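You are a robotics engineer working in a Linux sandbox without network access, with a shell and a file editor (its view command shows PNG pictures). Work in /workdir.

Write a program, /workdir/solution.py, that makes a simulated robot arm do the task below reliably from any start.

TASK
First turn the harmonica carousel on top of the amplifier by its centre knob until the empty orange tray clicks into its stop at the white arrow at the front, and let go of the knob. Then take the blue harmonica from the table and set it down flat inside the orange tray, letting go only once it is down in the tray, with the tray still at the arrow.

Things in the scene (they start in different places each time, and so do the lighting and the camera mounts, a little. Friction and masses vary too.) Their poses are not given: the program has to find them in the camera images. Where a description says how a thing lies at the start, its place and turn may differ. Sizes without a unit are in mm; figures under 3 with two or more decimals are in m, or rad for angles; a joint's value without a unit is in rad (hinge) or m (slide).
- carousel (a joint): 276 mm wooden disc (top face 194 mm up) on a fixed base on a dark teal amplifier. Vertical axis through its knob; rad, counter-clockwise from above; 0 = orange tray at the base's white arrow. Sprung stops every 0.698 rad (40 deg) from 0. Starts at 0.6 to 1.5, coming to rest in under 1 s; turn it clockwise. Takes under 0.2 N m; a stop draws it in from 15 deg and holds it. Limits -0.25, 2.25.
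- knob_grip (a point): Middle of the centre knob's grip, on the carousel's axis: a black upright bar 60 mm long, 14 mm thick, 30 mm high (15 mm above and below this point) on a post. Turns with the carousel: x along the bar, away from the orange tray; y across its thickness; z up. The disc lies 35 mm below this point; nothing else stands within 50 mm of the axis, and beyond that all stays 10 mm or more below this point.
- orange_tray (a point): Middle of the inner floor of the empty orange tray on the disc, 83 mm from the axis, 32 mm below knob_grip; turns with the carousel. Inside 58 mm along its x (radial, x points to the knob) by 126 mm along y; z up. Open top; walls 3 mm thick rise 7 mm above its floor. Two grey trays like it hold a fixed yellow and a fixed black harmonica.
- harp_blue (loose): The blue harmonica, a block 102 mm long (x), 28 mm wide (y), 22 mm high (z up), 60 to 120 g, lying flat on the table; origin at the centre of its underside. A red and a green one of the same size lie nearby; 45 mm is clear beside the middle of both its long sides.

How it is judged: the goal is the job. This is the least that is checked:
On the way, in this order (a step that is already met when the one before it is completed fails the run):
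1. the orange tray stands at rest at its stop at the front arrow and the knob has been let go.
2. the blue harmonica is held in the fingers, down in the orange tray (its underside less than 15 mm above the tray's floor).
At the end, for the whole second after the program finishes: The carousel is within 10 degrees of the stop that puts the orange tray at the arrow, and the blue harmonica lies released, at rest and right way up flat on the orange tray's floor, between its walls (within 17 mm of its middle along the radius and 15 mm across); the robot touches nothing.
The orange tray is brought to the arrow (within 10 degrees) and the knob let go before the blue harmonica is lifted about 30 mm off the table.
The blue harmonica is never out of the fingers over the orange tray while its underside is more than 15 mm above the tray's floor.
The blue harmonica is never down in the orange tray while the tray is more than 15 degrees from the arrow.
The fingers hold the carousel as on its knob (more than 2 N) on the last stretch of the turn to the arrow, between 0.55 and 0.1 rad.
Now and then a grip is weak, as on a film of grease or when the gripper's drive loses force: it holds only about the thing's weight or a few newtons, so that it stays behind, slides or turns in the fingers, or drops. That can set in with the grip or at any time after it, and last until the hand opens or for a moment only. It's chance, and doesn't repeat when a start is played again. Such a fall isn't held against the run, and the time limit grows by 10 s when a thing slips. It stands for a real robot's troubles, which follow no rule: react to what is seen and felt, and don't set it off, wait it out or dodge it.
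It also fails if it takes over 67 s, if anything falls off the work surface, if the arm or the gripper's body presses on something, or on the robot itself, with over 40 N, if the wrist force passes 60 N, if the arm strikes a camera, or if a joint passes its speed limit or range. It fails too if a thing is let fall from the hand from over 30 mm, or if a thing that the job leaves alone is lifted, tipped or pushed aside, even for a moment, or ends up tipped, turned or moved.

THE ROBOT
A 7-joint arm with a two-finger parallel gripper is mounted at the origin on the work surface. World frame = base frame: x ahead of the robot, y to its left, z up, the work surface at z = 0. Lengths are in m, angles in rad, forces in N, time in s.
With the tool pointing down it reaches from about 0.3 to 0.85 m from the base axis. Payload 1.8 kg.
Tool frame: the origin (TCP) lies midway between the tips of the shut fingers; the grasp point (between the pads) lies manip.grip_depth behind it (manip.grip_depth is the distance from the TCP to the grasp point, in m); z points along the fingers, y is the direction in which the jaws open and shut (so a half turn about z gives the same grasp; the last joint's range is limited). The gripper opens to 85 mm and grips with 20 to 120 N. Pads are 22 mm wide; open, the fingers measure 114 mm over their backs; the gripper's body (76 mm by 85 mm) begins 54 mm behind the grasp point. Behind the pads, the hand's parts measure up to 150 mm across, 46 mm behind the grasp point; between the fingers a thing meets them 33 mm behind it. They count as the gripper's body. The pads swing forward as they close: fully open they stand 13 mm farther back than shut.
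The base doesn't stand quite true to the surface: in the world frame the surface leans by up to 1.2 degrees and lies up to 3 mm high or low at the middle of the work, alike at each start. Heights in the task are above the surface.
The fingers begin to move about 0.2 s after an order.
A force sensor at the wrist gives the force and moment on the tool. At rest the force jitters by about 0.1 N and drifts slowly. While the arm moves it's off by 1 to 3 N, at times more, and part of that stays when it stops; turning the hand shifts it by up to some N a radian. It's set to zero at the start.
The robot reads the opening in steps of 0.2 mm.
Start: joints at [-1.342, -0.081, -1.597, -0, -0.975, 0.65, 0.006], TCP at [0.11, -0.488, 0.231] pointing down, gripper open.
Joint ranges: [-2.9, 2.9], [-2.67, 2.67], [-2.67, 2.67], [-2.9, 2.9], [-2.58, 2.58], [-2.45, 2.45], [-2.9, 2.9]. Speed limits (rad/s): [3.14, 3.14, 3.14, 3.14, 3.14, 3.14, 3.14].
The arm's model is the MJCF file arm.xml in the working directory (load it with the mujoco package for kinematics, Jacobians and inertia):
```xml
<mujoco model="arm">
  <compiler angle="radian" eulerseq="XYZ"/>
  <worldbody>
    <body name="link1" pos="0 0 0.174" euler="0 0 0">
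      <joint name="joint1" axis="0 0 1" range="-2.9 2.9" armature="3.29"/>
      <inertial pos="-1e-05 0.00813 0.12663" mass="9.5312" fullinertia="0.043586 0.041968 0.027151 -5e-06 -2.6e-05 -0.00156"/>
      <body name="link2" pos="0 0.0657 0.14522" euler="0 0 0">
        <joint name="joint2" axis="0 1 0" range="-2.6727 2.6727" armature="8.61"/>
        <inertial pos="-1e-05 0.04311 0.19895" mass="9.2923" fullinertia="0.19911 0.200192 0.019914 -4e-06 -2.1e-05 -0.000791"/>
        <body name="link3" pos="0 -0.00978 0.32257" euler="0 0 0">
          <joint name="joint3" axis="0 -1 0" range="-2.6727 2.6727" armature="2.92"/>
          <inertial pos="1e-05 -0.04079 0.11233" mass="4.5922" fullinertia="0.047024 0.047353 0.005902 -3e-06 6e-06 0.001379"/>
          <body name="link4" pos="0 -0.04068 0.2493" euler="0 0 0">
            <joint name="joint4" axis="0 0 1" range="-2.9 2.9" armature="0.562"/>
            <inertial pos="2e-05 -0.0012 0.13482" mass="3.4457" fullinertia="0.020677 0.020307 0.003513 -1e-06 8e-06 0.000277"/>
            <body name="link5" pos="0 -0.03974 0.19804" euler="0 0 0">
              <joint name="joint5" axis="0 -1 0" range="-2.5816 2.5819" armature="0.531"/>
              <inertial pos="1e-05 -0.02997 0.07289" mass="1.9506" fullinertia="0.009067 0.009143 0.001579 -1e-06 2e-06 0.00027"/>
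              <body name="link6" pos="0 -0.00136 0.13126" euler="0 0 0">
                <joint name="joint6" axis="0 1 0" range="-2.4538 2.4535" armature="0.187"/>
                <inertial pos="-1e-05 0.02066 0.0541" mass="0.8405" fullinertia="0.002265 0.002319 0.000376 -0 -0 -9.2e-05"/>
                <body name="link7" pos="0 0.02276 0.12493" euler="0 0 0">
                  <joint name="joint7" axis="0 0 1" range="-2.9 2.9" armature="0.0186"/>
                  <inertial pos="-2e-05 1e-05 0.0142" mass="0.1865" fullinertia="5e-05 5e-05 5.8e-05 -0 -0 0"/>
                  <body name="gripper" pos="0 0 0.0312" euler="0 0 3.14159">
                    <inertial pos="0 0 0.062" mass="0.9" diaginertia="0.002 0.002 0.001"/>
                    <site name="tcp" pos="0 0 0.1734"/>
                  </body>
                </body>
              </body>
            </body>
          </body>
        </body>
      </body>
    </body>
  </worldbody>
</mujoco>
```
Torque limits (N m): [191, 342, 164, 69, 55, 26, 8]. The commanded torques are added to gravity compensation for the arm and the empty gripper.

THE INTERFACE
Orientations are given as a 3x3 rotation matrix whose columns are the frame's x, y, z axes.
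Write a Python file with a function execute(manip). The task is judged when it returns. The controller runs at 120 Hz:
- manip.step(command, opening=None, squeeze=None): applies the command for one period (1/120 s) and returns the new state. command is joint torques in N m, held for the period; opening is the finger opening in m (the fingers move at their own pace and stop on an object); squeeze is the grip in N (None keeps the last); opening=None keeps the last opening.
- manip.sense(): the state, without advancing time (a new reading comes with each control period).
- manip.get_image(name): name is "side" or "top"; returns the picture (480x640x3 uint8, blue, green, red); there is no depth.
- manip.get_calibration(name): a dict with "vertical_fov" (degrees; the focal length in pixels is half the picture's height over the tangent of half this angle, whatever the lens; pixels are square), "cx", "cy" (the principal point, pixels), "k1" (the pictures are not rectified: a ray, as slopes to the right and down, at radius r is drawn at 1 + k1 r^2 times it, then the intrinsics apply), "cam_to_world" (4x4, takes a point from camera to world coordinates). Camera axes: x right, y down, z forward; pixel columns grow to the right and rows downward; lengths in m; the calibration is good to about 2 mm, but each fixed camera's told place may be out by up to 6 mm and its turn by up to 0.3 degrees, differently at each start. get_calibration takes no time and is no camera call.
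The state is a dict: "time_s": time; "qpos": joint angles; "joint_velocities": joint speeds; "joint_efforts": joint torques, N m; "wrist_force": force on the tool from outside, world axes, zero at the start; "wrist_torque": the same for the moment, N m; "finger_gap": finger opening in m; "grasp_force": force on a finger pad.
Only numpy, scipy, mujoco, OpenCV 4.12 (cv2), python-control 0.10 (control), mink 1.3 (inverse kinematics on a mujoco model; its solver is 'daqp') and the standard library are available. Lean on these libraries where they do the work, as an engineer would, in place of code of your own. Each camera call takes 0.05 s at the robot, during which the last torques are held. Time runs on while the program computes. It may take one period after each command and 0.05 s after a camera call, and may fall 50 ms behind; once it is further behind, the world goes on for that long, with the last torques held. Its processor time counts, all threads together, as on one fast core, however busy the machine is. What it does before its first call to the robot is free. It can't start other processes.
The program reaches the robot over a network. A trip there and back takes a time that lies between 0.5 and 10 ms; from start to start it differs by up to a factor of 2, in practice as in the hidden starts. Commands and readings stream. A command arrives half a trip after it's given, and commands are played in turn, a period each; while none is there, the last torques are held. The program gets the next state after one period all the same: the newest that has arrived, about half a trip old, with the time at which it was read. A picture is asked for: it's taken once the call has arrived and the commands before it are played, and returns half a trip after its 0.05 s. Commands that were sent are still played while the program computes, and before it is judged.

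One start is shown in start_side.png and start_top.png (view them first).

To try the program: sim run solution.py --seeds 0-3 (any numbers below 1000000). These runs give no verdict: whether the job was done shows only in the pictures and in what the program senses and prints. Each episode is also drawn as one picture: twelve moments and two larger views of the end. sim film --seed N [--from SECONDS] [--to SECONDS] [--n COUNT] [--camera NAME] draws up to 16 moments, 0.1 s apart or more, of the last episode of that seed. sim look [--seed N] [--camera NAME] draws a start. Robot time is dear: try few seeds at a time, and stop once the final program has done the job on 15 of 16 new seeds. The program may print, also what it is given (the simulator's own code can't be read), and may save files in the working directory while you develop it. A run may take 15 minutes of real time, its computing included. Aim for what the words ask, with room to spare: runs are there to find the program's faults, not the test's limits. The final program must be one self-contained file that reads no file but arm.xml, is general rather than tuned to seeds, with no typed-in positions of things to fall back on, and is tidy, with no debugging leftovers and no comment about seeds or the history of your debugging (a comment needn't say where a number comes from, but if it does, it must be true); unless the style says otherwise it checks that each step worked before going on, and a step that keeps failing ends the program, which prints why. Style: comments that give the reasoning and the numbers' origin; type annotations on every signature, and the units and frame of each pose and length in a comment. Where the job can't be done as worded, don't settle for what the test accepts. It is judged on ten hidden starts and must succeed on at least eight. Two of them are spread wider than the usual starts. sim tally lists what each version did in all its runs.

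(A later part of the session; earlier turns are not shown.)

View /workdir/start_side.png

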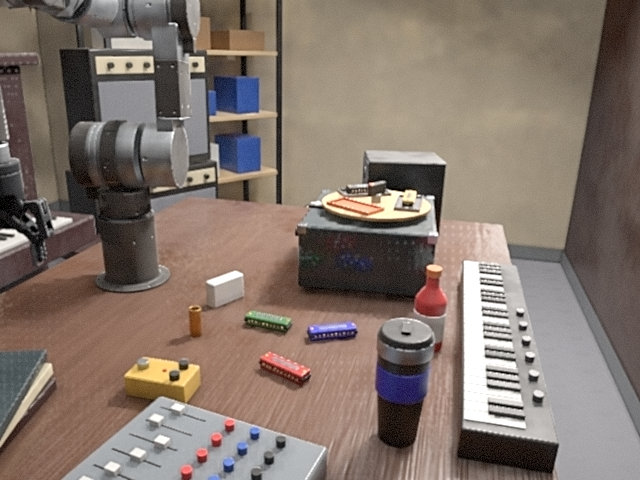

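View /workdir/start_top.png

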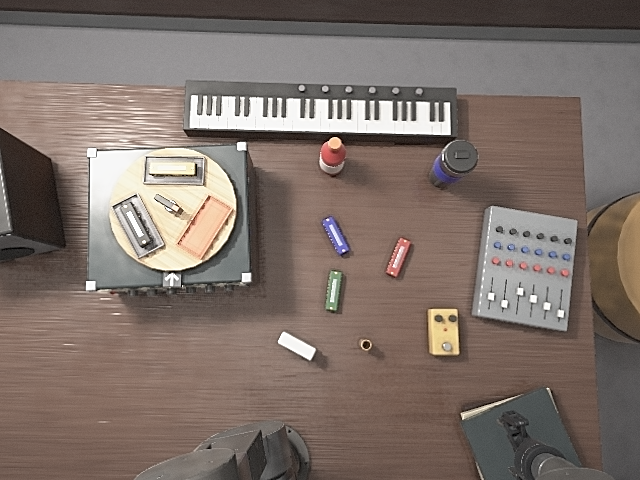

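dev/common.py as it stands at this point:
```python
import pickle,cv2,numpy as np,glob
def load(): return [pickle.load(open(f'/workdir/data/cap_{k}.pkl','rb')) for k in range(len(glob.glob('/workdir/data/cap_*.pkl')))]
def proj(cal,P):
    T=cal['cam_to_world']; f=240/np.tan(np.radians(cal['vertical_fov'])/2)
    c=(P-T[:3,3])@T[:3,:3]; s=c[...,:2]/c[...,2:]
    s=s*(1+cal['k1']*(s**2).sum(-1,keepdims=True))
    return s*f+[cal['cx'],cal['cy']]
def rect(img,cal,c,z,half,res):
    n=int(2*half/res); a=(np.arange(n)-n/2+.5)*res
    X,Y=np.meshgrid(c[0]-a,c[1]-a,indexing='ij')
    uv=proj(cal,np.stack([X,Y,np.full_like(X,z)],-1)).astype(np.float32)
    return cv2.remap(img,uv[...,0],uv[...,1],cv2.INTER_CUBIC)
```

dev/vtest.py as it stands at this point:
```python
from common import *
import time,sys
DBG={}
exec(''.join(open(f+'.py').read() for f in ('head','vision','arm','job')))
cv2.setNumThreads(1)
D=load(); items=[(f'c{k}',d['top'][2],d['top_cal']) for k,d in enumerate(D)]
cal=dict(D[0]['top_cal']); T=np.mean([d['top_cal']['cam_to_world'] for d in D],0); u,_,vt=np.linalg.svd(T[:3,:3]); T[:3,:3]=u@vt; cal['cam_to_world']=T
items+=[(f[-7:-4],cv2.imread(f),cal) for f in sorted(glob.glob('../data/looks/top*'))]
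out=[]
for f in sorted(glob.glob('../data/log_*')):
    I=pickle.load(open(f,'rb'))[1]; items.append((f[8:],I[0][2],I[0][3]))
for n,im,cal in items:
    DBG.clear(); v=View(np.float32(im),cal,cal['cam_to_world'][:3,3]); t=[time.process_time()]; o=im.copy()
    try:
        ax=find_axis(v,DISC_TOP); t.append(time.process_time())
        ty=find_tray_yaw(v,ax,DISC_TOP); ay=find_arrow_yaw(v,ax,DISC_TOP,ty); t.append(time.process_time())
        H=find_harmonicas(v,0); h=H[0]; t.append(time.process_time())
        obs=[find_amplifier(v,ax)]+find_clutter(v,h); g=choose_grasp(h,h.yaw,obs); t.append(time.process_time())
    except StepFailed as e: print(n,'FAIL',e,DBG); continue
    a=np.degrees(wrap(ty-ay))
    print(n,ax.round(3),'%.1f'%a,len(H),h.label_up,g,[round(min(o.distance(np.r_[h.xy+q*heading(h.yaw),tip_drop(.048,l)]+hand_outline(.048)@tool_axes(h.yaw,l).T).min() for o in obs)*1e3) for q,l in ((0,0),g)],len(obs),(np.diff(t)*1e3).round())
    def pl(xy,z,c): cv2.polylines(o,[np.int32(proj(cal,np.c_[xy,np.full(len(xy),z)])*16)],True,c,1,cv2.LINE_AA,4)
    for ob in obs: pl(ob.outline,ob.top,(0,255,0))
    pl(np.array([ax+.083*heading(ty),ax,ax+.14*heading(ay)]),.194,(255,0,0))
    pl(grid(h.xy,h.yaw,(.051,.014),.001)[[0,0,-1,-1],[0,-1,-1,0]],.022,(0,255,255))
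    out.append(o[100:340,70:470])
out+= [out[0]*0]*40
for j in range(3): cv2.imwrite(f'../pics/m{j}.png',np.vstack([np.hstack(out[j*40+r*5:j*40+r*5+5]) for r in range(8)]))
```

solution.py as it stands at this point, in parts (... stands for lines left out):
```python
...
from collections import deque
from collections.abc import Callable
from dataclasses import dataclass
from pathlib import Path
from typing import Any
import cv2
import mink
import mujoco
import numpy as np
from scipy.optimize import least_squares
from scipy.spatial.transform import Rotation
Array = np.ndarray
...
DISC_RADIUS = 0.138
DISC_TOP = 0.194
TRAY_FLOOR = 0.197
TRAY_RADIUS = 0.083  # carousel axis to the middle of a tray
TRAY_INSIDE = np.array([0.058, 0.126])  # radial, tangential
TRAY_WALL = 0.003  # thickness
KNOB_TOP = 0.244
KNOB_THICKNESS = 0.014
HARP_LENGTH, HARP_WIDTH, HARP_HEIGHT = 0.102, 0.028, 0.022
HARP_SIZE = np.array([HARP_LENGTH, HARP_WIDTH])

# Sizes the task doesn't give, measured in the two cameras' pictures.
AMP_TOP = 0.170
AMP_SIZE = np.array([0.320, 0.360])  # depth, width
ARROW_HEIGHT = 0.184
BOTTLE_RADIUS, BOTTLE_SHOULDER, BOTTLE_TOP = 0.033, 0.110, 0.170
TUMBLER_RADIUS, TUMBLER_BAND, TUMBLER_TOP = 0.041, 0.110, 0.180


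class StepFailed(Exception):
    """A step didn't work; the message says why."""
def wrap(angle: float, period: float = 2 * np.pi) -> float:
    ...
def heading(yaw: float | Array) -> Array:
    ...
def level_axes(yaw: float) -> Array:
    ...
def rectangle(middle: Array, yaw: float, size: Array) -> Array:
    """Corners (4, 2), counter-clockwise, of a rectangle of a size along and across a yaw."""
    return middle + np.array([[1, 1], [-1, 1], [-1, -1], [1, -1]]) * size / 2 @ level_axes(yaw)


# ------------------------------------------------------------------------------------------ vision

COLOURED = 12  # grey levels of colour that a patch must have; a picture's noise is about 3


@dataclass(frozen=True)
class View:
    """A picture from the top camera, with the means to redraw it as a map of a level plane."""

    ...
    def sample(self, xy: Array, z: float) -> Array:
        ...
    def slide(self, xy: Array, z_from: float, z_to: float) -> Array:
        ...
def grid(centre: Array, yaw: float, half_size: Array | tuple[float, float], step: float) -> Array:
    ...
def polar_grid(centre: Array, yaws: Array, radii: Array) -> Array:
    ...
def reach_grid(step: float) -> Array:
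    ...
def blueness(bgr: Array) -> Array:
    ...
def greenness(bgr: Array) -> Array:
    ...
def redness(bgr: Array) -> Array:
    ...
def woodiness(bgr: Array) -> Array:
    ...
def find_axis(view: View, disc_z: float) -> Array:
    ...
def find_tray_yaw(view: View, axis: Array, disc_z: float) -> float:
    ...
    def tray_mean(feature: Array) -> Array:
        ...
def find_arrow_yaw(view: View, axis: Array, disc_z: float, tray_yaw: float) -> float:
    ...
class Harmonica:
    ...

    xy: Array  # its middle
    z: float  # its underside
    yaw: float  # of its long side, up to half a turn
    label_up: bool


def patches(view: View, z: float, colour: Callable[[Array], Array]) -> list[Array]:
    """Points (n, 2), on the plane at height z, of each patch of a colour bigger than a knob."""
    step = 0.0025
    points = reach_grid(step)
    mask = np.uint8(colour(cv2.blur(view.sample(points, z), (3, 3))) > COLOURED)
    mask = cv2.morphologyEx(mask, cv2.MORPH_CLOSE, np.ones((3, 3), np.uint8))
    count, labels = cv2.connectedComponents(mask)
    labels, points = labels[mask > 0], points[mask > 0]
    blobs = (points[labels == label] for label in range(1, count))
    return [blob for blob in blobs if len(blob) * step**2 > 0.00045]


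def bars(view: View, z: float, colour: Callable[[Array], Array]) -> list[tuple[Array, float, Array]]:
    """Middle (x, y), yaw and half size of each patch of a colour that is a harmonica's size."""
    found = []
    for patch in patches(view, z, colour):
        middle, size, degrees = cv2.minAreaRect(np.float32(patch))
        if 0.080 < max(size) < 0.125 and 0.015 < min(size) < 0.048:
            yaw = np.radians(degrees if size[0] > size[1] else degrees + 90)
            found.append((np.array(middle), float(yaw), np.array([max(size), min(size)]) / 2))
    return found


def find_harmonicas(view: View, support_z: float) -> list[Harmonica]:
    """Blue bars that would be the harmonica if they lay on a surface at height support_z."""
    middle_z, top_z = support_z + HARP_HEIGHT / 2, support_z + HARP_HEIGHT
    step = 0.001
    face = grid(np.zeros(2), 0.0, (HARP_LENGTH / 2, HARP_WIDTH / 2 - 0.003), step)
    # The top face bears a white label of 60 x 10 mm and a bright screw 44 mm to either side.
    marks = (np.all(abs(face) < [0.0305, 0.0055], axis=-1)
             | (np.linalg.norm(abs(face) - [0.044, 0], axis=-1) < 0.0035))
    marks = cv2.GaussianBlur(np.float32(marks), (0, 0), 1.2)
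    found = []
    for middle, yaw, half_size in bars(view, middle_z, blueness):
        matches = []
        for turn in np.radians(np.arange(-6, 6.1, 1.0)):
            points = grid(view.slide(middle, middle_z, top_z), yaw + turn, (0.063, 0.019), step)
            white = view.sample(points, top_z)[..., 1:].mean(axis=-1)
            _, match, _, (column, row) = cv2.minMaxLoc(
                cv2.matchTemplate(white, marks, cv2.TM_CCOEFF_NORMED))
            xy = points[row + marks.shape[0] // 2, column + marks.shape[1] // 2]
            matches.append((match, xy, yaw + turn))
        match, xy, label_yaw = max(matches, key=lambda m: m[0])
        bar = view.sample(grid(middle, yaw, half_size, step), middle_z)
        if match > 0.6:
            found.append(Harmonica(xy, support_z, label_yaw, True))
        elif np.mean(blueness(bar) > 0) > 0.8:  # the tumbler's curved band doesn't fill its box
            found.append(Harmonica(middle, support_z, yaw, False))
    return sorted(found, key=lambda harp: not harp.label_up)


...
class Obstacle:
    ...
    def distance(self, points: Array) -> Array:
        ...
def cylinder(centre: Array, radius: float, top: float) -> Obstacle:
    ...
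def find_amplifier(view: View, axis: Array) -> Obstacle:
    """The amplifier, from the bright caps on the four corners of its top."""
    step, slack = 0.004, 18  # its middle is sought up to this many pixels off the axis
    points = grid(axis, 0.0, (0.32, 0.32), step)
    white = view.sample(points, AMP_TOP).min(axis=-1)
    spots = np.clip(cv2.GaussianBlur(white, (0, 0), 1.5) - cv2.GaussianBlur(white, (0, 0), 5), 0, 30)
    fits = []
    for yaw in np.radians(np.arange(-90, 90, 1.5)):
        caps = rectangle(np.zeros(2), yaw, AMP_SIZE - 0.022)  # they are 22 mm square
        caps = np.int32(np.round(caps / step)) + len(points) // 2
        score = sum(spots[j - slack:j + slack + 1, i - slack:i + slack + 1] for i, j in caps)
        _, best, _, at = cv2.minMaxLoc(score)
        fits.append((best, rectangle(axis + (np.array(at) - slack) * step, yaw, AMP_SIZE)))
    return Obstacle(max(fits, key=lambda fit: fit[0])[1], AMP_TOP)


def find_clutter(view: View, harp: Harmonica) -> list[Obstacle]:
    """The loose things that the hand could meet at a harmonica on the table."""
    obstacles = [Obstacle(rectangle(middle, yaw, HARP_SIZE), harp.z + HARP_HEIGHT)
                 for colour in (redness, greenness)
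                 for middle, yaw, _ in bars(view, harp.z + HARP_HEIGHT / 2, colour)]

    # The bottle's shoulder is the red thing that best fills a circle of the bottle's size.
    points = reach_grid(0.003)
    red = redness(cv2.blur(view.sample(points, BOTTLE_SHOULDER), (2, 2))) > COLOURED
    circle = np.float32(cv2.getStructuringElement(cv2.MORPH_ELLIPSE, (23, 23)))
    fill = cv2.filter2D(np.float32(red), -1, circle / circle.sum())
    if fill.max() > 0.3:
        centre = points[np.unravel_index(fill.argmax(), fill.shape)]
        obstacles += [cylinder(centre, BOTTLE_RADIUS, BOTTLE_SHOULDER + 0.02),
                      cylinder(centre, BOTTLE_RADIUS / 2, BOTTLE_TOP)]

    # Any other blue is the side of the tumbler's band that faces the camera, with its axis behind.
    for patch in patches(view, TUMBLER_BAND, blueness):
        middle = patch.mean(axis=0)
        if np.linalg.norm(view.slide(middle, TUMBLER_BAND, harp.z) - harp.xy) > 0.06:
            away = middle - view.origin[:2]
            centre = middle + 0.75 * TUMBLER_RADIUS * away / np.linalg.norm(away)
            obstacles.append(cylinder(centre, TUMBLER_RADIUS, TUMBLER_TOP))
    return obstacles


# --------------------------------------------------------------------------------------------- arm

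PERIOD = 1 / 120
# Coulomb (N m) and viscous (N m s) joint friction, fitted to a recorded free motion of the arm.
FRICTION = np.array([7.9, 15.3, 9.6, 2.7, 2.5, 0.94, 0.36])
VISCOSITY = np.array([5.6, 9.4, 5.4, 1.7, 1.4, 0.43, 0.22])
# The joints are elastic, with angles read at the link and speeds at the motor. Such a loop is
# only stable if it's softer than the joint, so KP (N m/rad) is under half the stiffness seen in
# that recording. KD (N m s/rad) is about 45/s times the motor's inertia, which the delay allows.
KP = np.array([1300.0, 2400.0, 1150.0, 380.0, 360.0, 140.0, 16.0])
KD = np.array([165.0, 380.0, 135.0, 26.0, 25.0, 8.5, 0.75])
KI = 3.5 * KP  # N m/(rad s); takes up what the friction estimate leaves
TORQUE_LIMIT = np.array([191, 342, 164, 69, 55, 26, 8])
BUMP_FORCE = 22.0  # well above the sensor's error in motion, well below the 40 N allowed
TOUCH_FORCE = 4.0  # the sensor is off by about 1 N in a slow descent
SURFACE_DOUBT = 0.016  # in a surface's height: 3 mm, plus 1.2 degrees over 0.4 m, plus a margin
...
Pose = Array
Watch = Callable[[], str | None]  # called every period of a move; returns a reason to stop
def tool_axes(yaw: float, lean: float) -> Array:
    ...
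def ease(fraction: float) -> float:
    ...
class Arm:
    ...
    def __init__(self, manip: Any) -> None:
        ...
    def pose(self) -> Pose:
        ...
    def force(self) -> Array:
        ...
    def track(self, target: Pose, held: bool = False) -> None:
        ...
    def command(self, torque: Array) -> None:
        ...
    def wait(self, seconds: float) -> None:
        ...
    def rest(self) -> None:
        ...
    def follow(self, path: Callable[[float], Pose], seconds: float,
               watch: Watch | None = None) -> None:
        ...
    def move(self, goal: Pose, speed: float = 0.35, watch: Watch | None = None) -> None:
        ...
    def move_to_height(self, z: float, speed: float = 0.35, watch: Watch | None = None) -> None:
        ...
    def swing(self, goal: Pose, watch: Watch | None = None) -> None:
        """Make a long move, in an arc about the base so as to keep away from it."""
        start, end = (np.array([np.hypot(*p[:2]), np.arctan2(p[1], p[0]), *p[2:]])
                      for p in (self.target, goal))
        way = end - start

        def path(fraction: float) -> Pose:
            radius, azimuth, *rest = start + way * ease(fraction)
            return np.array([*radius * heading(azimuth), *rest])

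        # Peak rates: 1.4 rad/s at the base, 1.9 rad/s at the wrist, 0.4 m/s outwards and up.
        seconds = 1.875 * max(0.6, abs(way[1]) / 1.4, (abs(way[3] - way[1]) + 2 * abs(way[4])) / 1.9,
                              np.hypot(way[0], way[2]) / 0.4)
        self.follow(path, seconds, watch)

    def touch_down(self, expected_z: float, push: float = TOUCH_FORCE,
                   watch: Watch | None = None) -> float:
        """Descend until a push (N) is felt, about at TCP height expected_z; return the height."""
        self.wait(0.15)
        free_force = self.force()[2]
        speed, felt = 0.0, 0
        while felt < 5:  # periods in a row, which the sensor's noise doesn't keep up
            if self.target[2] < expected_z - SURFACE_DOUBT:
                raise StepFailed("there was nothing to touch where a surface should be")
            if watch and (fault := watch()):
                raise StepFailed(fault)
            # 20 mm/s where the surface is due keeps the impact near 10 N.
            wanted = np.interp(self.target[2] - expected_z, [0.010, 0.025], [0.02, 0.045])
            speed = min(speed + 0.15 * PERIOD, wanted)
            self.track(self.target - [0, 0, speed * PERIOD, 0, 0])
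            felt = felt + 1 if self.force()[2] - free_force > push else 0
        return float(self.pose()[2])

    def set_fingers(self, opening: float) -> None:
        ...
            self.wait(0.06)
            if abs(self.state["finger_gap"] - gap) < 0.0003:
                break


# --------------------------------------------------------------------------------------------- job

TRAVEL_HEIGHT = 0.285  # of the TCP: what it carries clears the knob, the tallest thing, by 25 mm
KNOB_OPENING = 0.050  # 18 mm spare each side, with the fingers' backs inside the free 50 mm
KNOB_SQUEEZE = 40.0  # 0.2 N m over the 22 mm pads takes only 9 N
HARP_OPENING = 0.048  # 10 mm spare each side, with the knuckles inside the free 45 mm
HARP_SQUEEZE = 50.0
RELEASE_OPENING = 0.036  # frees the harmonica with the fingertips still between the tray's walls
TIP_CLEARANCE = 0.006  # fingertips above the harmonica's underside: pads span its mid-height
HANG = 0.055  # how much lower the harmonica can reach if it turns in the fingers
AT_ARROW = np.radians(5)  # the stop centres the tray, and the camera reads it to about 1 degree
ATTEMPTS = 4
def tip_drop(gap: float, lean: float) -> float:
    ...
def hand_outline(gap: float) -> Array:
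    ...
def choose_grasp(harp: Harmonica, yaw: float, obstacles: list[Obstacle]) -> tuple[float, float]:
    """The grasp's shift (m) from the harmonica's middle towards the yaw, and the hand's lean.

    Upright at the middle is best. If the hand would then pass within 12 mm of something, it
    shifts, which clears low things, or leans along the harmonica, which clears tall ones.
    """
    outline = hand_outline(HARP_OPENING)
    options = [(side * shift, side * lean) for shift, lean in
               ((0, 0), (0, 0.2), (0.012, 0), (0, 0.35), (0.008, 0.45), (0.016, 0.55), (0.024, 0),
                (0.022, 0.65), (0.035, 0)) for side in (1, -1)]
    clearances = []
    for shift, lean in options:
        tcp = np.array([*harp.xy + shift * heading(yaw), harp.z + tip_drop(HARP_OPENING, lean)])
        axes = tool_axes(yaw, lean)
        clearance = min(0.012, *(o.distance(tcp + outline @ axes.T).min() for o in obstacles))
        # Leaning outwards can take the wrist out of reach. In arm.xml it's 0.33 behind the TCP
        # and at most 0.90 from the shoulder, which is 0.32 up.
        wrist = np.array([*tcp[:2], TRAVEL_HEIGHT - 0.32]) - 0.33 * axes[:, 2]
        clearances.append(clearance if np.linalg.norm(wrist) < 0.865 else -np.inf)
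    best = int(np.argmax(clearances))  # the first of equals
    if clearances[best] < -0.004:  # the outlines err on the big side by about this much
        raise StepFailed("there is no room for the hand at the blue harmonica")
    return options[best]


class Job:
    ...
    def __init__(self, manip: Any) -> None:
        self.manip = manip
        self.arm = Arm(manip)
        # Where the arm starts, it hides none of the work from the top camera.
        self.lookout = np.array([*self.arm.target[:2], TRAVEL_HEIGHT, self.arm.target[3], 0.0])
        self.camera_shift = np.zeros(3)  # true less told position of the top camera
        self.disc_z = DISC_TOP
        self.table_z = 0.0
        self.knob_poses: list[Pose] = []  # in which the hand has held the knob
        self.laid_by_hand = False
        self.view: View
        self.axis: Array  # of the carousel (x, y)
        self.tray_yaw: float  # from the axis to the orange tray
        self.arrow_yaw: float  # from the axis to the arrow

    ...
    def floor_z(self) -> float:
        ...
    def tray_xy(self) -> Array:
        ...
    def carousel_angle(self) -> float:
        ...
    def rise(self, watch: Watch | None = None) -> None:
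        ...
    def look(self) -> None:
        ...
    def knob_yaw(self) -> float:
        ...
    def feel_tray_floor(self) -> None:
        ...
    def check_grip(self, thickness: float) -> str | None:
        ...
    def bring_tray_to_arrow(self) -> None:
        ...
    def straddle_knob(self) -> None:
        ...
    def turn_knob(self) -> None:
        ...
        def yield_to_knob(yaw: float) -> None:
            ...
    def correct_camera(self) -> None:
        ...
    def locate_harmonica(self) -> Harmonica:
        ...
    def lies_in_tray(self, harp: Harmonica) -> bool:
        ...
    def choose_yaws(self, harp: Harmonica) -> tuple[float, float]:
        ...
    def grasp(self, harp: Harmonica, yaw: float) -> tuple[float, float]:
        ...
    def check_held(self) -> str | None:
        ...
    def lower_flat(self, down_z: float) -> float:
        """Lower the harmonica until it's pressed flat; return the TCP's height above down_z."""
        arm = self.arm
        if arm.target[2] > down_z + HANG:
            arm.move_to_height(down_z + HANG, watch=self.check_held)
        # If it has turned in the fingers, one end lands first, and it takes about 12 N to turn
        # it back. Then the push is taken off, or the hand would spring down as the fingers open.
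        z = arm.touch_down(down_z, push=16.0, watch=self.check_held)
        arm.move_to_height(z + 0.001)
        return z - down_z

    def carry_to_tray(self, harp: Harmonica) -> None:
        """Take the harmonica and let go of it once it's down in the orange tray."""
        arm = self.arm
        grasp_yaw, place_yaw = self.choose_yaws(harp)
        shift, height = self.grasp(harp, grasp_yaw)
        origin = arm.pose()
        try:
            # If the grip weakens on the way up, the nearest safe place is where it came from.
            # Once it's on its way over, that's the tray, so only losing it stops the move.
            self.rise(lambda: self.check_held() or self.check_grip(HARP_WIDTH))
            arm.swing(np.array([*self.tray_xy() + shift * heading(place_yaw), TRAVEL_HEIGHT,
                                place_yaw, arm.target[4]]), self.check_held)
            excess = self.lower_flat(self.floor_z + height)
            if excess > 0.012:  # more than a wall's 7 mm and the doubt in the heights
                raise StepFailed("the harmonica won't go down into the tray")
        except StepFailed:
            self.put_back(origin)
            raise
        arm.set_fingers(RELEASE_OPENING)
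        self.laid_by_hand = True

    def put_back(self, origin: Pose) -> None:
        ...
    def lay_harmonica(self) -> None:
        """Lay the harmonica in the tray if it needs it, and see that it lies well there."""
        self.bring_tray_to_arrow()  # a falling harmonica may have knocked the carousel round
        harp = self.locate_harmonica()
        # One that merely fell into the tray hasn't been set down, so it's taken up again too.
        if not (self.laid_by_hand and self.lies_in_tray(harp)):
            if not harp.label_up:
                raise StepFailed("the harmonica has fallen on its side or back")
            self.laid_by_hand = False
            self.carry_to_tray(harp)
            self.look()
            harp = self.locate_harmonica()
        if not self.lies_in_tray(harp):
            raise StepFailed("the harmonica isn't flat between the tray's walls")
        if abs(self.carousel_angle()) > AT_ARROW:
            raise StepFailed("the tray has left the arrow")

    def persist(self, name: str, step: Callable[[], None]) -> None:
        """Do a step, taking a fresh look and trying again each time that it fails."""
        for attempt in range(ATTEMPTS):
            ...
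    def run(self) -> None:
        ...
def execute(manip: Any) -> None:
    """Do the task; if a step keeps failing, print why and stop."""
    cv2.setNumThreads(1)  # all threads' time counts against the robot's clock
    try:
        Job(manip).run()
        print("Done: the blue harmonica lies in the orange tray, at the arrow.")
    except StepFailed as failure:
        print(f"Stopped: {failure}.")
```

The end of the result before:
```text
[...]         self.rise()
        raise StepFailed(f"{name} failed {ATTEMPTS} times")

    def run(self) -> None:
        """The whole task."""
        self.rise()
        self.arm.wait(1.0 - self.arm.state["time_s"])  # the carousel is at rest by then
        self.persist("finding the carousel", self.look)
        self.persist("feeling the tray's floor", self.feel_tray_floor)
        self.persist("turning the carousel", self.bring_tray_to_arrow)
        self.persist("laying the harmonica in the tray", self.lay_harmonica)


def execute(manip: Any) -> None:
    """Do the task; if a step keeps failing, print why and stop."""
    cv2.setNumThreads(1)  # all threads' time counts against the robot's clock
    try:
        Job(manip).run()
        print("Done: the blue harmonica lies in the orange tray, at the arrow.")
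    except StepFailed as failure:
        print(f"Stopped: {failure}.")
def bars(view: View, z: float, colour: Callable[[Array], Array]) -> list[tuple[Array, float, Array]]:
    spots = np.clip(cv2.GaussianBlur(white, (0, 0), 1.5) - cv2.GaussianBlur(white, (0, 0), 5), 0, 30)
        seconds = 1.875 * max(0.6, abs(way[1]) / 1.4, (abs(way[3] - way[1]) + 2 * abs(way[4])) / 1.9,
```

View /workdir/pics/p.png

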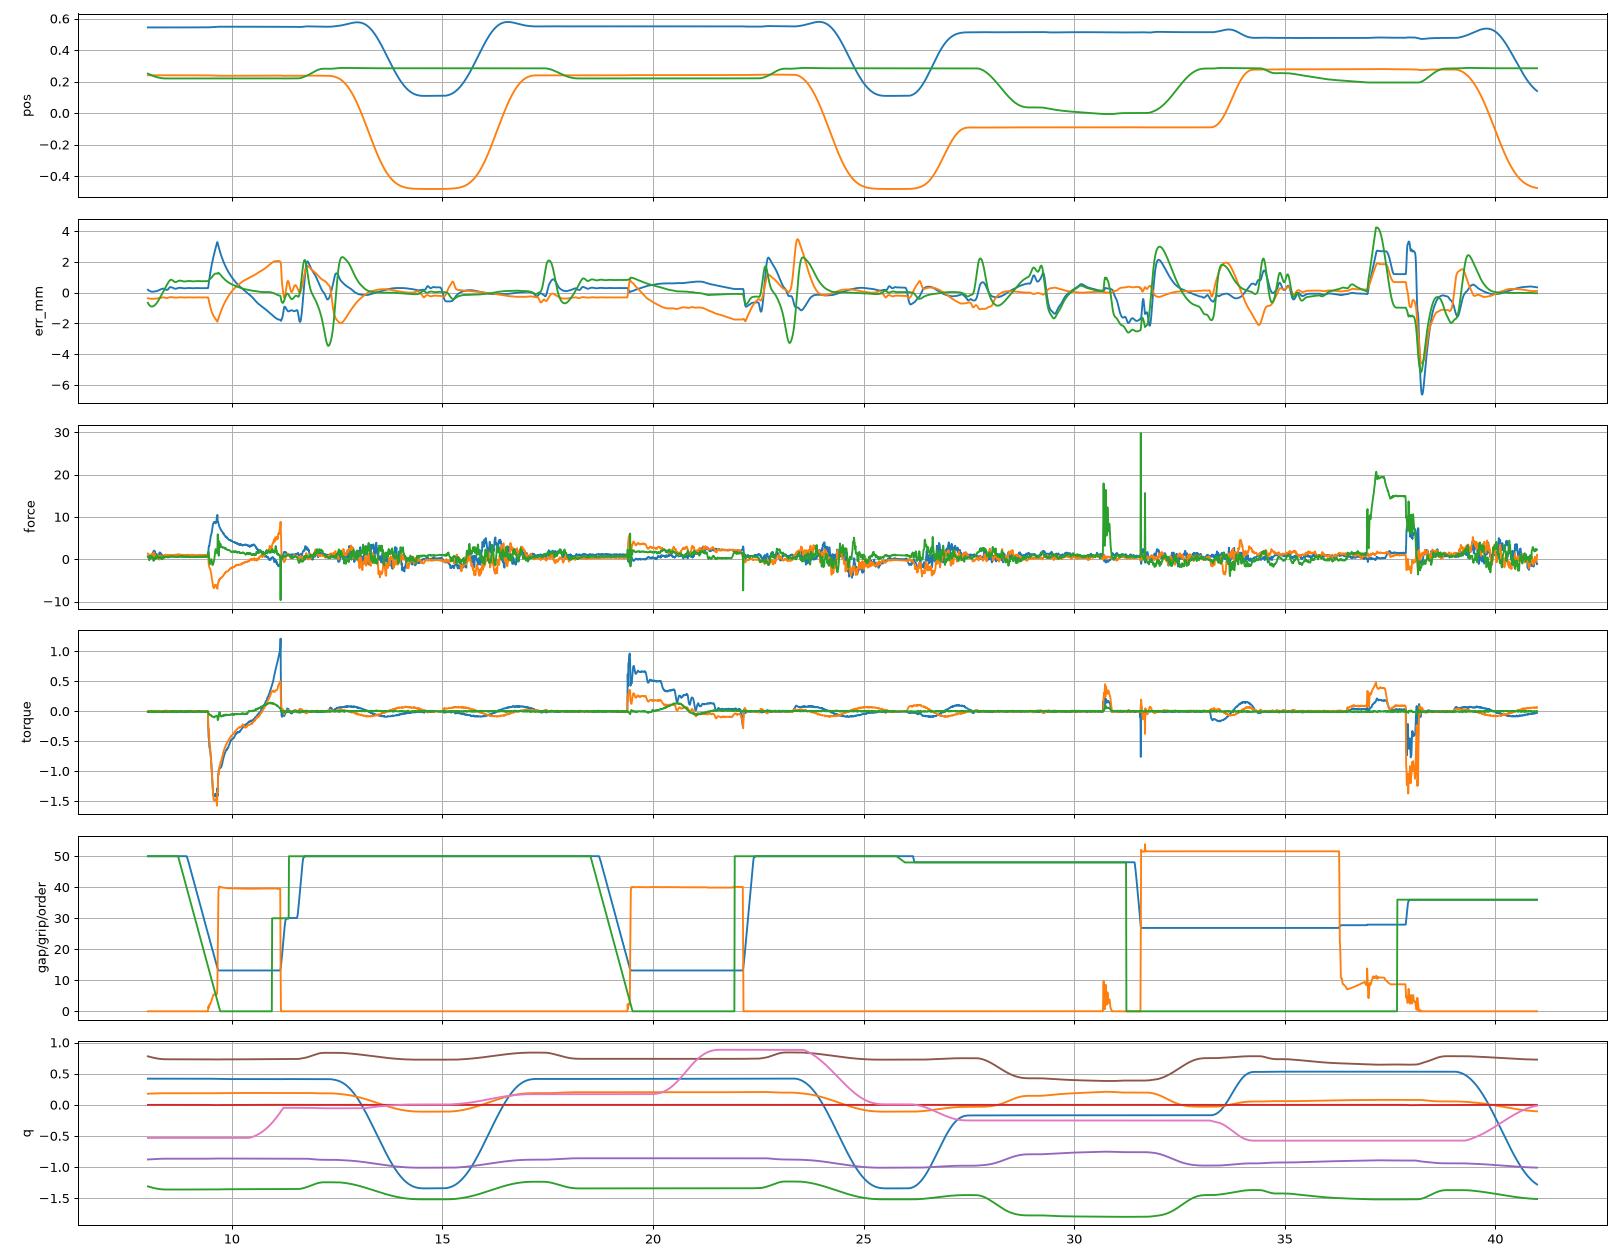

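```bash
cd /workdir/dev; python - <<'E'
def sub(f,*pairs):
    s=open(f).read()
    for a,b in pairs:
        assert a in s,a
        s=s.replace(a,b)
    open(f,'w').write(s)
sub('arm.py',
('''        """Descend until a push (N) is felt, about at TCP height expected_z; return the height."""''',
'''        """Descend until a push (N) is felt, ease off, and return the TCP's height at the push.

        The surface is due when the TCP is at height expected_z.
        """'''),
("keeps the impact near 10 N","keeps the impact under 20 N"),
('''        return float(self.pose()[2])
''','''        z = float(self.pose()[2])
        # Left pressing, the elastic arm would spring down and sideways as the fingers move.
        while self.force()[2] - free_force > TOUCH_FORCE and self.target[2] < z + 0.005:
            self.track(self.target + [0, 0, 0.015 * PERIOD, 0, 0])
        return z
'''),
('''        seconds = 1.875 * max(0.6, abs(way[1]) / 1.4, (abs(way[3] - way[1]) + 2 * abs(way[4])) / 1.9,
                              np.hypot(way[0], way[2]) / 0.4)''','''        wrist_way = abs(way[3] - way[1]) + 2 * abs(way[4])
        seconds = 1.875 * max(0.6, abs(way[1]) / 1.4, wrist_way / 1.9, np.hypot(*way[[0, 2]]) / 0.4)'''),
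('''so KP (N m/rad) is under half the stiffness seen in
# that recording. KD (N m s/rad) is about 45/s times the motor's inertia, which the delay allows.''','''so KP (N m/rad) is at most about half the stiffness
# seen in that recording. KD (N m s/rad) is 40 to 50/s times the motor's inertia: the delay's limit.'''.replace("inertia: the delay's limit.","inertia, which\n# the network's delay still allows.")))
sub('job.py',
('''        # it back. Then the push is taken off, or the hand would spring down as the fingers open.
        z = arm.touch_down(down_z, push=16.0, watch=self.check_held)
        arm.move_to_height(z + 0.001)
        return z - down_z
''','''        # it back.
        return arm.touch_down(down_z, push=16.0, watch=self.check_held) - down_z
'''),
('''            if excess > 0.012:  # more than a wall's 7 mm and the doubt in the heights
''','''            # Having slid down the pads explains a little excess; 15 mm up is too high to let go.
            if excess > 0.014:
'''),
("the outlines err on the big side by about this much","a smaller overlap is within the doubt in the outlines"),
("the tallest thing, by 25 mm","the tallest thing, by 25 mm"),
('''            raise StepFailed("the tray has left the arrow")
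''','''            raise StepFailed("the tray has left the arrow")
        print(f"Done: the blue harmonica lies {np.linalg.norm(harp.xy - self.tray_xy()) * 1000:.0f}"
              f" mm from the middle of the orange tray, which is"
              f" {abs(np.degrees(self.carousel_angle())):.1f} degrees from the arrow.")
'''),
('''        print("Done: the blue harmonica lies in the orange tray, at the arrow.")
''',''),
('''        self.disc_z = DISC_TOP
        self.table_z = 0.0
''','''        self.disc_z = DISC_TOP  # this and the next are nominal until they have been felt
        self.table_z = 0.0
'''))
sub('vision.py',
('''def bars(view: View, z: float, colour: Callable[[Array], Array]) -> list[tuple[Array, float, Array]]:
    """Middle (x, y), yaw and half size of each patch of a colour that is a harmonica's size."""''',
'''def bars(view: View, z: float, colour: Colour, shortest: float) -> list[tuple[Array, float, Array]]:
    """Middle (x, y), yaw and half size of each patch of a colour that could be a harmonica."""'''),
("colour: Callable[[Array], Array])","colour: Colour)"),
("COLOURED = 12","Colour = Callable[[Array], Array]  # how much of a colour there is in each BGR pixel\nCOLOURED = 12"),
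("if 0.080 < max(size)","if shortest < max(size)"),
("    for middle, yaw, half_size in bars(view, middle_z, blueness):\n","    # The bottle may hide one end from the camera, so the patch only says where to seek the label.\n    for middle, yaw, half_size in bars(view, middle_z, blueness, shortest=0.065):\n"),
("(0.063, 0.019), step)","(0.072, 0.019), step)"),
("        elif np.mean(blueness(bar) > 0) > 0.8:  # the tumbler's curved band doesn't fill its box\n","        elif half_size[0] > 0.045 and np.mean(blueness(bar) > 0) > 0.8:\n            # A long, straight blue bar, which the tumbler's curved band is not.\n"),
("harp.z + HARP_HEIGHT / 2, colour)]","harp.z + HARP_HEIGHT / 2, colour, 0.08)]"),
("    spots = np.clip(cv2.GaussianBlur(white, (0, 0), 1.5) - cv2.GaussianBlur(white, (0, 0), 5), 0, 30)\n","    spots = cv2.GaussianBlur(white, (0, 0), 1.5) - cv2.GaussianBlur(white, (0, 0), 5)\n    spots = np.clip(spots, 0, 30)  # so that one very bright spot can't outvote four caps\n"))
sub('head.py',("ARROW_HEIGHT = 0.184","ARROW_HEIGHT = 0.180"))
E
cat head.py vision.py arm.py job.py | grep -v "^ *print('  " > ../solution.py; awk 'length>100' ../solution.py; python vtest.py | grep -v -e blob -e reds | awk '{print $1,$4,$5,$6,$7,$8}' | column -c 200
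cat > occ.py <<'E'
from common import *
import sys; sys.path.insert(0,'..'); from solution import *
for d in load():
    im=d['top'][2].copy(); cal=d['top_cal']; V=lambda i:View(np.float32(i),cal,cal['cam_to_world'][:3,3]); h=find_harmonicas(V(im),0)[0]
    cv2.circle(im,tuple(np.int32(proj(cal,np.r_[h.xy+.055*heading(h.yaw),.022]))),10,(70,80,210),-1)
    g=find_harmonicas(V(im),0); print([(x.label_up,round(np.linalg.norm(x.xy-h.xy)*1e3,1)) for x in g],end=' ')
print()
for f in glob.glob('../data/log_*'):
    I=pickle.load(open(f,'rb'))[1]; v=View(np.float32(I[-1][2]),I[-1][3],I[-1][3]['cam_to_world'][:3,3]); a=find_axis(v,.191); t=find_tray_yaw(v,a,.191); print(round(np.degrees(wrap(t-find_arrow_yaw(v,a,.191,t))),1),end=' ')
E
python occ.py; sed -n 318,605p ../solution.py
```

```text
[(True, np.float64(0.0))] [(True, np.float64(0.5))] [(True, np.float64(0.4))] [(True, np.float64(0.8))] [(True, np.float64(0.8))] [(True, np.float64(1.1))] [(True, np.float64(0.7))] [(True, np.float64(0.5))] [(True, np.float64(0.1))] [(True, np.float64(0.0))] [(True, np.float64(1.3))] [(True, np.float64(0.6))] 
0.5 -0.5 -0.2 0.2 -0.2 0.5 0.5 0.9 0.2 -1.3 -0.5 0.2 1.3     circle = np.float32(cv2.getStructuringElement(cv2.MORPH_ELLIPSE, (23, 23)))
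    fill = cv2.filter2D(np.float32(red), -1, circle / circle.sum())
    if fill.max() > 0.3:
        centre = points[np.unravel_index(fill.argmax(), fill.shape)]
        obstacles += [cylinder(centre, BOTTLE_RADIUS, BOTTLE_SHOULDER + 0.02),
                      cylinder(centre, BOTTLE_RADIUS / 2, BOTTLE_TOP)]

    # Any other blue is the side of the tumbler's band that faces the camera, with its axis behind.
    for patch in patches(view, TUMBLER_BAND, blueness):
        middle = patch.mean(axis=0)
        if np.linalg.norm(view.slide(middle, TUMBLER_BAND, harp.z) - harp.xy) > 0.06:
            away = middle - view.origin[:2]
            centre = middle + 0.75 * TUMBLER_RADIUS * away / np.linalg.norm(away)
            obstacles.append(cylinder(centre, TUMBLER_RADIUS, TUMBLER_TOP))
    return obstacles


# --------------------------------------------------------------------------------------------- arm

PERIOD = 1 / 120
# Coulomb (N m) and viscous (N m s) joint friction, fitted to a recorded free motion of the arm.
FRICTION = np.array([7.9, 15.3, 9.6, 2.7, 2.5, 0.94, 0.36])
VISCOSITY = np.array([5.6, 9.4, 5.4, 1.7, 1.4, 0.43, 0.22])
# The joints are elastic, with angles read at the link and speeds at the motor. Such a loop is
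# only stable if it's softer than the joint, so KP (N m/rad) is at most about half the stiffness
# seen in that recording. KD (N m s/rad) is 40 to 50/s times the motor's inertia, which
# the network's delay still allows.
KP = np.array([1300.0, 2400.0, 1150.0, 380.0, 360.0, 140.0, 16.0])
KD = np.array([165.0, 380.0, 135.0, 26.0, 25.0, 8.5, 0.75])
KI = 3.5 * KP  # N m/(rad s); takes up what the friction estimate leaves
TORQUE_LIMIT = np.array([191, 342, 164, 69, 55, 26, 8])
BUMP_FORCE = 22.0  # well above the sensor's error in motion, well below the 40 N allowed
TOUCH_FORCE = 4.0  # the sensor is off by about 1 N in a slow descent
SURFACE_DOUBT = 0.016  # in a surface's height: 3 mm, plus 1.2 degrees over 0.4 m, plus a margin

# A pose is (x, y, z, yaw, lean): the TCP's position, the yaw of the tool's x axis (the jaws open
# across it), and how far the hand leans over from upright towards that yaw.
Pose = Array
Watch = Callable[[], str | None]  # called every period of a move; returns a reason to stop


def tool_axes(yaw: float, lean: float) -> Array:
    """The tool's axes in the world frame, as columns."""
    return Rotation.from_euler("ZYX", [yaw, lean, np.pi]).as_matrix()


def ease(fraction: float) -> float:
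    """The minimum-jerk ramp from 0 to 1; its peak slope is 1.875."""
    u = min(max(fraction, 0.0), 1.0)
    return u**3 * (10 - 15 * u + 6 * u**2)


class Arm:
    """Position control of the hand, with guarded moves."""

    def __init__(self, manip: Any) -> None:
        self.manip = manip
        self.model = mujoco.MjModel.from_xml_path(str(Path(__file__).with_name("arm.xml")))
        self.model.opt.gravity[:] = 0  # the robot compensates for gravity itself
        self.data = mujoco.MjData(self.model)
        self.ik = mink.Configuration(self.model)
        self.tcp_task = mink.FrameTask("tcp", "site", position_cost=1.0, orientation_cost=0.5)
        # The seventh degree of freedom is spent on keeping the arm's bend like that at the start.
        self.posture_task = mink.PostureTask(self.model, np.array([0, 1, 1, 2, 1, 1, 0]) * 0.003)
        self.limits = [mink.ConfigurationLimit(self.model, min_distance_from_limits=0.08)]

        self.state = manip.sense()
        self.ik.update(self.state["qpos"])
        self.posture_task.set_target(self.state["qpos"])
        self.speed = np.zeros(7)  # of the joint reference
        self.acceleration = np.zeros(7)
        self.integral = np.zeros(7)  # N m
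        self.forces = deque([self.state["wrist_force"]], maxlen=5)
        self.opening = 0.085
        self.squeeze = 20.0
        self.target = self.pose()

    def pose(self) -> Pose:
        """The measured pose."""
        q = self.state["qpos"]
        self.data.qpos[:] = q
        mujoco.mj_kinematics(self.model, self.data)
        tcp = self.data.site("tcp")
        yaw, lean, _ = Rotation.from_matrix(tcp.xmat.reshape(3, 3)).as_euler("ZYX")
        upright_yaw = q[0] - q[6]  # keeps the yaw continuous over the last joint's range
        return np.array([*tcp.xpos, upright_yaw + wrap(yaw - upright_yaw), lean])

    def force(self) -> Array:
        """The wrist force in world axes, smoothed over the last 0.04 s."""
        return np.mean(self.forces, axis=0)

    def track(self, target: Pose, held: bool = False) -> None:
        """Follow a pose for one period; held says that the hand is fast to something fixed."""
        self.target = np.array(target)
        self.tcp_task.set_target(mink.SE3.from_rotation_and_translation(
            mink.SO3.from_matrix(tool_axes(*target[3:])), self.target[:3]))
        speed = mink.solve_ik(self.ik, [self.tcp_task, self.posture_task], PERIOD, "daqp",
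                              damping=1e-6, limits=self.limits)
        speed /= max(1.0, abs(speed).max() / 2.5)  # the joints' limit is 3.14 rad/s
        # The reading is about a period old, so it's compared with the previous reference.
        error = self.ik.q - self.state["qpos"]
        self.ik.integrate_inplace(speed, PERIOD)
        self.acceleration += 0.4 * (np.clip((speed - self.speed) / PERIOD, -12, 12)
                                    - self.acceleration)
        self.speed = speed

        self.data.qpos[:], self.data.qvel[:] = self.ik.q, speed
        self.data.qacc[:] = self.acceleration
        mujoco.mj_inverse(self.model, self.data)
        # While the hand is held the integral would only build up force, so it's made to leak.
        self.integral += (KI * error - held * 5.0 * self.integral) * PERIOD
        self.integral = np.clip(self.integral, -1.5 * FRICTION, 1.5 * FRICTION)
        self.command(self.data.qfrc_inverse + 0.85 * FRICTION * np.tanh(speed / 0.008)
                     + VISCOSITY * speed + KP * error + self.integral
                     + KD * (speed - self.state["joint_velocities"]))

    def command(self, torque: Array) -> None:
        """Apply joint torques (N m) and the current finger order for one period."""
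        self.state = self.manip.step(np.clip(torque, -TORQUE_LIMIT, TORQUE_LIMIT),
                                     opening=self.opening, squeeze=self.squeeze)
        self.forces.append(self.state["wrist_force"])

    def wait(self, seconds: float) -> None:
        """Hold the current pose."""
        for _ in range(round(seconds / PERIOD)):
            self.track(self.target)

    def rest(self) -> None:
        """Stop and leave the arm to its joint friction, as is safe while the program computes."""
        self.wait(0.2)
        self.integral[:] = 0
        self.command(np.zeros(7))

    def follow(self, path: Callable[[float], Pose], seconds: float,
               watch: Watch | None = None) -> None:
        """Run along path(0..1). On a bump or the watch's word, brake and raise StepFailed."""
        # A move that backs away from a contact starts with that contact's force.
        force_limit = max(BUMP_FORCE, np.linalg.norm(self.force()) + 8.0)
        elapsed, rate, braking, fault = 0.0, 1.0, 0.0, None
        while elapsed < seconds and rate > 0:
            if np.linalg.norm(self.force()) > force_limit:
                fault, braking = "the hand bumped into something", 1 / 0.06
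            elif not fault and watch and (fault := watch()):
                braking = 1 / 0.35  # gently, so as not to shake a thing out of a weak grip
            rate = max(0.0, rate - braking * PERIOD)
            elapsed += rate * PERIOD
            self.track(path(min(elapsed / seconds, 1.0)))
        if fault:
            raise StepFailed(fault)

    def move(self, goal: Pose, speed: float = 0.35, watch: Watch | None = None) -> None:
        """Move in a straight line, at up to the given speed (m/s)."""
        start = self.target
        way = goal - start
        length = np.linalg.norm(way[:3])
        # A minimum-jerk move's peak acceleration is 5.77 length / time^2; more than 0.7 m/s^2,
        # or a move shorter than two swings of the elastic arm (4 Hz), would set it ringing.
        seconds = max(0.5, 1.875 * length / speed, np.sqrt(5.77 * length / 0.7),
                      1.875 * abs(way[3:]).max() / 1.5)
        self.follow(lambda u: start + way * ease(u), seconds, watch)

    def move_to_height(self, z: float, speed: float = 0.35, watch: Watch | None = None) -> None:
        """Move straight up or down."""
        self.move(np.array([*self.target[:2], z, *self.target[3:]]), speed, watch)

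    def swing(self, goal: Pose, watch: Watch | None = None) -> None:
        """Make a long move, in an arc about the base so as to keep away from it."""
        start, end = (np.array([np.hypot(*p[:2]), np.arctan2(p[1], p[0]), *p[2:]])
                      for p in (self.target, goal))
        way = end - start

        def path(fraction: float) -> Pose:
            radius, azimuth, *rest = start + way * ease(fraction)
            return np.array([*radius * heading(azimuth), *rest])

        # Peak rates: 1.4 rad/s at the base, 1.9 rad/s at the wrist, 0.4 m/s outwards and up.
        wrist_way = abs(way[3] - way[1]) + 2 * abs(way[4])
        seconds = 1.875 * max(0.6, abs(way[1]) / 1.4, wrist_way / 1.9, np.hypot(*way[[0, 2]]) / 0.4)
        self.follow(path, seconds, watch)

    def touch_down(self, expected_z: float, push: float = TOUCH_FORCE,
                   watch: Watch | None = None) -> float:
        """Descend until a push (N) is felt, ease off, and return the TCP's height at the push.

        The surface is due when the TCP is at height expected_z.
        """
        self.wait(0.15)
        free_force = self.force()[2]
        speed, felt = 0.0, 0
        while felt < 5:  # periods in a row, which the sensor's noise doesn't keep up
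            if self.target[2] < expected_z - SURFACE_DOUBT:
                raise StepFailed("there was nothing to touch where a surface should be")
            if watch and (fault := watch()):
                raise StepFailed(fault)
            # 20 mm/s where the surface is due keeps the impact under 20 N.
            wanted = np.interp(self.target[2] - expected_z, [0.010, 0.025], [0.02, 0.045])
            speed = min(speed + 0.15 * PERIOD, wanted)
            self.track(self.target - [0, 0, speed * PERIOD, 0, 0])
            felt = felt + 1 if self.force()[2] - free_force > push else 0
        z = float(self.pose()[2])
        # Left pressing, the elastic arm would spring down and sideways as the fingers move.
        while self.force()[2] - free_force > TOUCH_FORCE and self.target[2] < z + 0.005:
            self.track(self.target + [0, 0, 0.015 * PERIOD, 0, 0])
        return z

    def set_fingers(self, opening: float) -> None:
        """Order a finger gap and wait until the fingers have come to rest."""
        self.opening = opening
        self.wait(0.25)  # they start 0.2 s late
        for _ in range(20):
            gap = self.state["finger_gap"]
            self.wait(0.06)
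            if abs(self.state["finger_gap"] - gap) < 0.0003:
                break


# --------------------------------------------------------------------------------------------- job

TRAVEL_HEIGHT = 0.285  # of the TCP: what it carries clears the knob, the tallest thing, by 25 mm
KNOB_OPENING = 0.050  # 18 mm spare each side, with the fingers' backs inside the free 50 mm
KNOB_SQUEEZE = 40.0  # 0.2 N m over the 22 mm pads takes only 9 N
HARP_OPENING = 0.048  # 10 mm spare each side, with the knuckles inside the free 45 mm
HARP_SQUEEZE = 50.0
RELEASE_OPENING = 0.036  # frees the harmonica with the fingertips still between the tray's walls
TIP_CLEARANCE = 0.006  # fingertips above the harmonica's underside: pads span its mid-height
HANG = 0.055  # how much lower the harmonica can reach if it turns in the fingers
AT_ARROW = np.radians(5)  # the stop centres the tray, and the camera reads it to about 1 degree
ATTEMPTS = 4


def tip_drop(gap: float, lean: float) -> float:
    """How far the lowest corner of the fingertips is below the TCP."""
    behind = 0.013 * (gap / 0.085) ** 2.6  # the pads' swing: 0 when shut, 13 mm when fully open
    return 0.011 * abs(np.sin(lean)) - behind * np.cos(lean)


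def hand_outline(gap: float) -> Array:
    """Points (n, 3), in the tool frame, on the outside of the hand at a finger gap."""
    # Slabs as (half thickness, half width, from, to), the last two measured back from the TCP.
    slabs = [(0.011, gap / 2 + 0.0145, 0.0, 0.040),  # fingers
             (0.018, gap / 2 + 0.0325, 0.050, 0.075),  # knuckles, 150 mm across when fully open
             (0.018, 0.070, 0.075, 0.115),  # the links that drive them
             (0.040, 0.043, 0.073, 0.230)]  # body and flange
    return np.array([(x * half_x, y * half_y, -back) for half_x, half_y, near, far in slabs
                     for back in np.linspace(near, far, 5)
                     for x in (-1, 0, 1) for y in (-1, -0.5, 0, 0.5, 1) if 1 in (abs(x), abs(y))])


def choose_grasp(harp: Harmonica, yaw: float, obstacles: list[Obstacle]) -> tuple[float, float]:
    """The grasp's shift (m) from the harmonica's middle towards the yaw, and the hand's lean.

    Upright at the middle is best. If the hand would then pass within 12 mm of something, it
    shifts, which clears low things, or leans along the harmonica, which clears tall ones.
    """
    outline = hand_outline(HARP_OPENING)
    options = [(side * shift, side * lean) for shift, lean in
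               ((0, 0), (0, 0.2), (0.012, 0), (0, 0.35), (0.008, 0.45), (0.016, 0.55), (0.024, 0),
                (0.022, 0.65), (0.035, 0)) for side in (1, -1)]
    clearances = []
    for shift, lean in options:
        tcp = np.array([*harp.xy + shift * heading(yaw), harp.z + tip_drop(HARP_OPENING, lean)])
        axes = tool_axes(yaw, lean)
        clearance = min(0.012, *(o.distance(tcp + outline @ axes.T).min() for o in obstacles))
        # Leaning outwards can take the wrist out of reach. In arm.xml it's 0.33 behind the TCP
        # and at most 0.90 from the shoulder, which is 0.32 up.
        wrist = np.array([*tcp[:2], TRAVEL_HEIGHT - 0.32]) - 0.33 * axes[:, 2]
        clearances.append(clearance if np.linalg.norm(wrist) < 0.865 else -np.inf)
    best = int(np.argmax(clearances))  # the first of equals
    if clearances[best] < -0.004:  # a smaller overlap is within the doubt in the outlines
        raise StepFailed("there is no room for the hand at the blue harmonica")
    return options[best]


class Job:
    """The steps of the task, and what has been learned about the scene."""

    def __init__(self, manip: Any) -> None:
        self.manip = manip
        self.arm = Arm(manip)
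        # Where the arm starts, it hides none of the work from the top camera.
        self.lookout = np.array([*self.arm.target[:2], TRAVEL_HEIGHT, self.arm.target[3], 0.0])
        self.camera_shift = np.zeros(3)  # true less told position of the top camera
        self.disc_z = DISC_TOP  # this and the next are nominal until they have been felt
        self.table_z = 0.0
        self.knob_poses: list[Pose] = []  # in which the hand has held the knob
        self.laid_by_hand = False
        self.view: View
        self.axis: Array  # of the carousel (x, y)
bash: column: command not found
```

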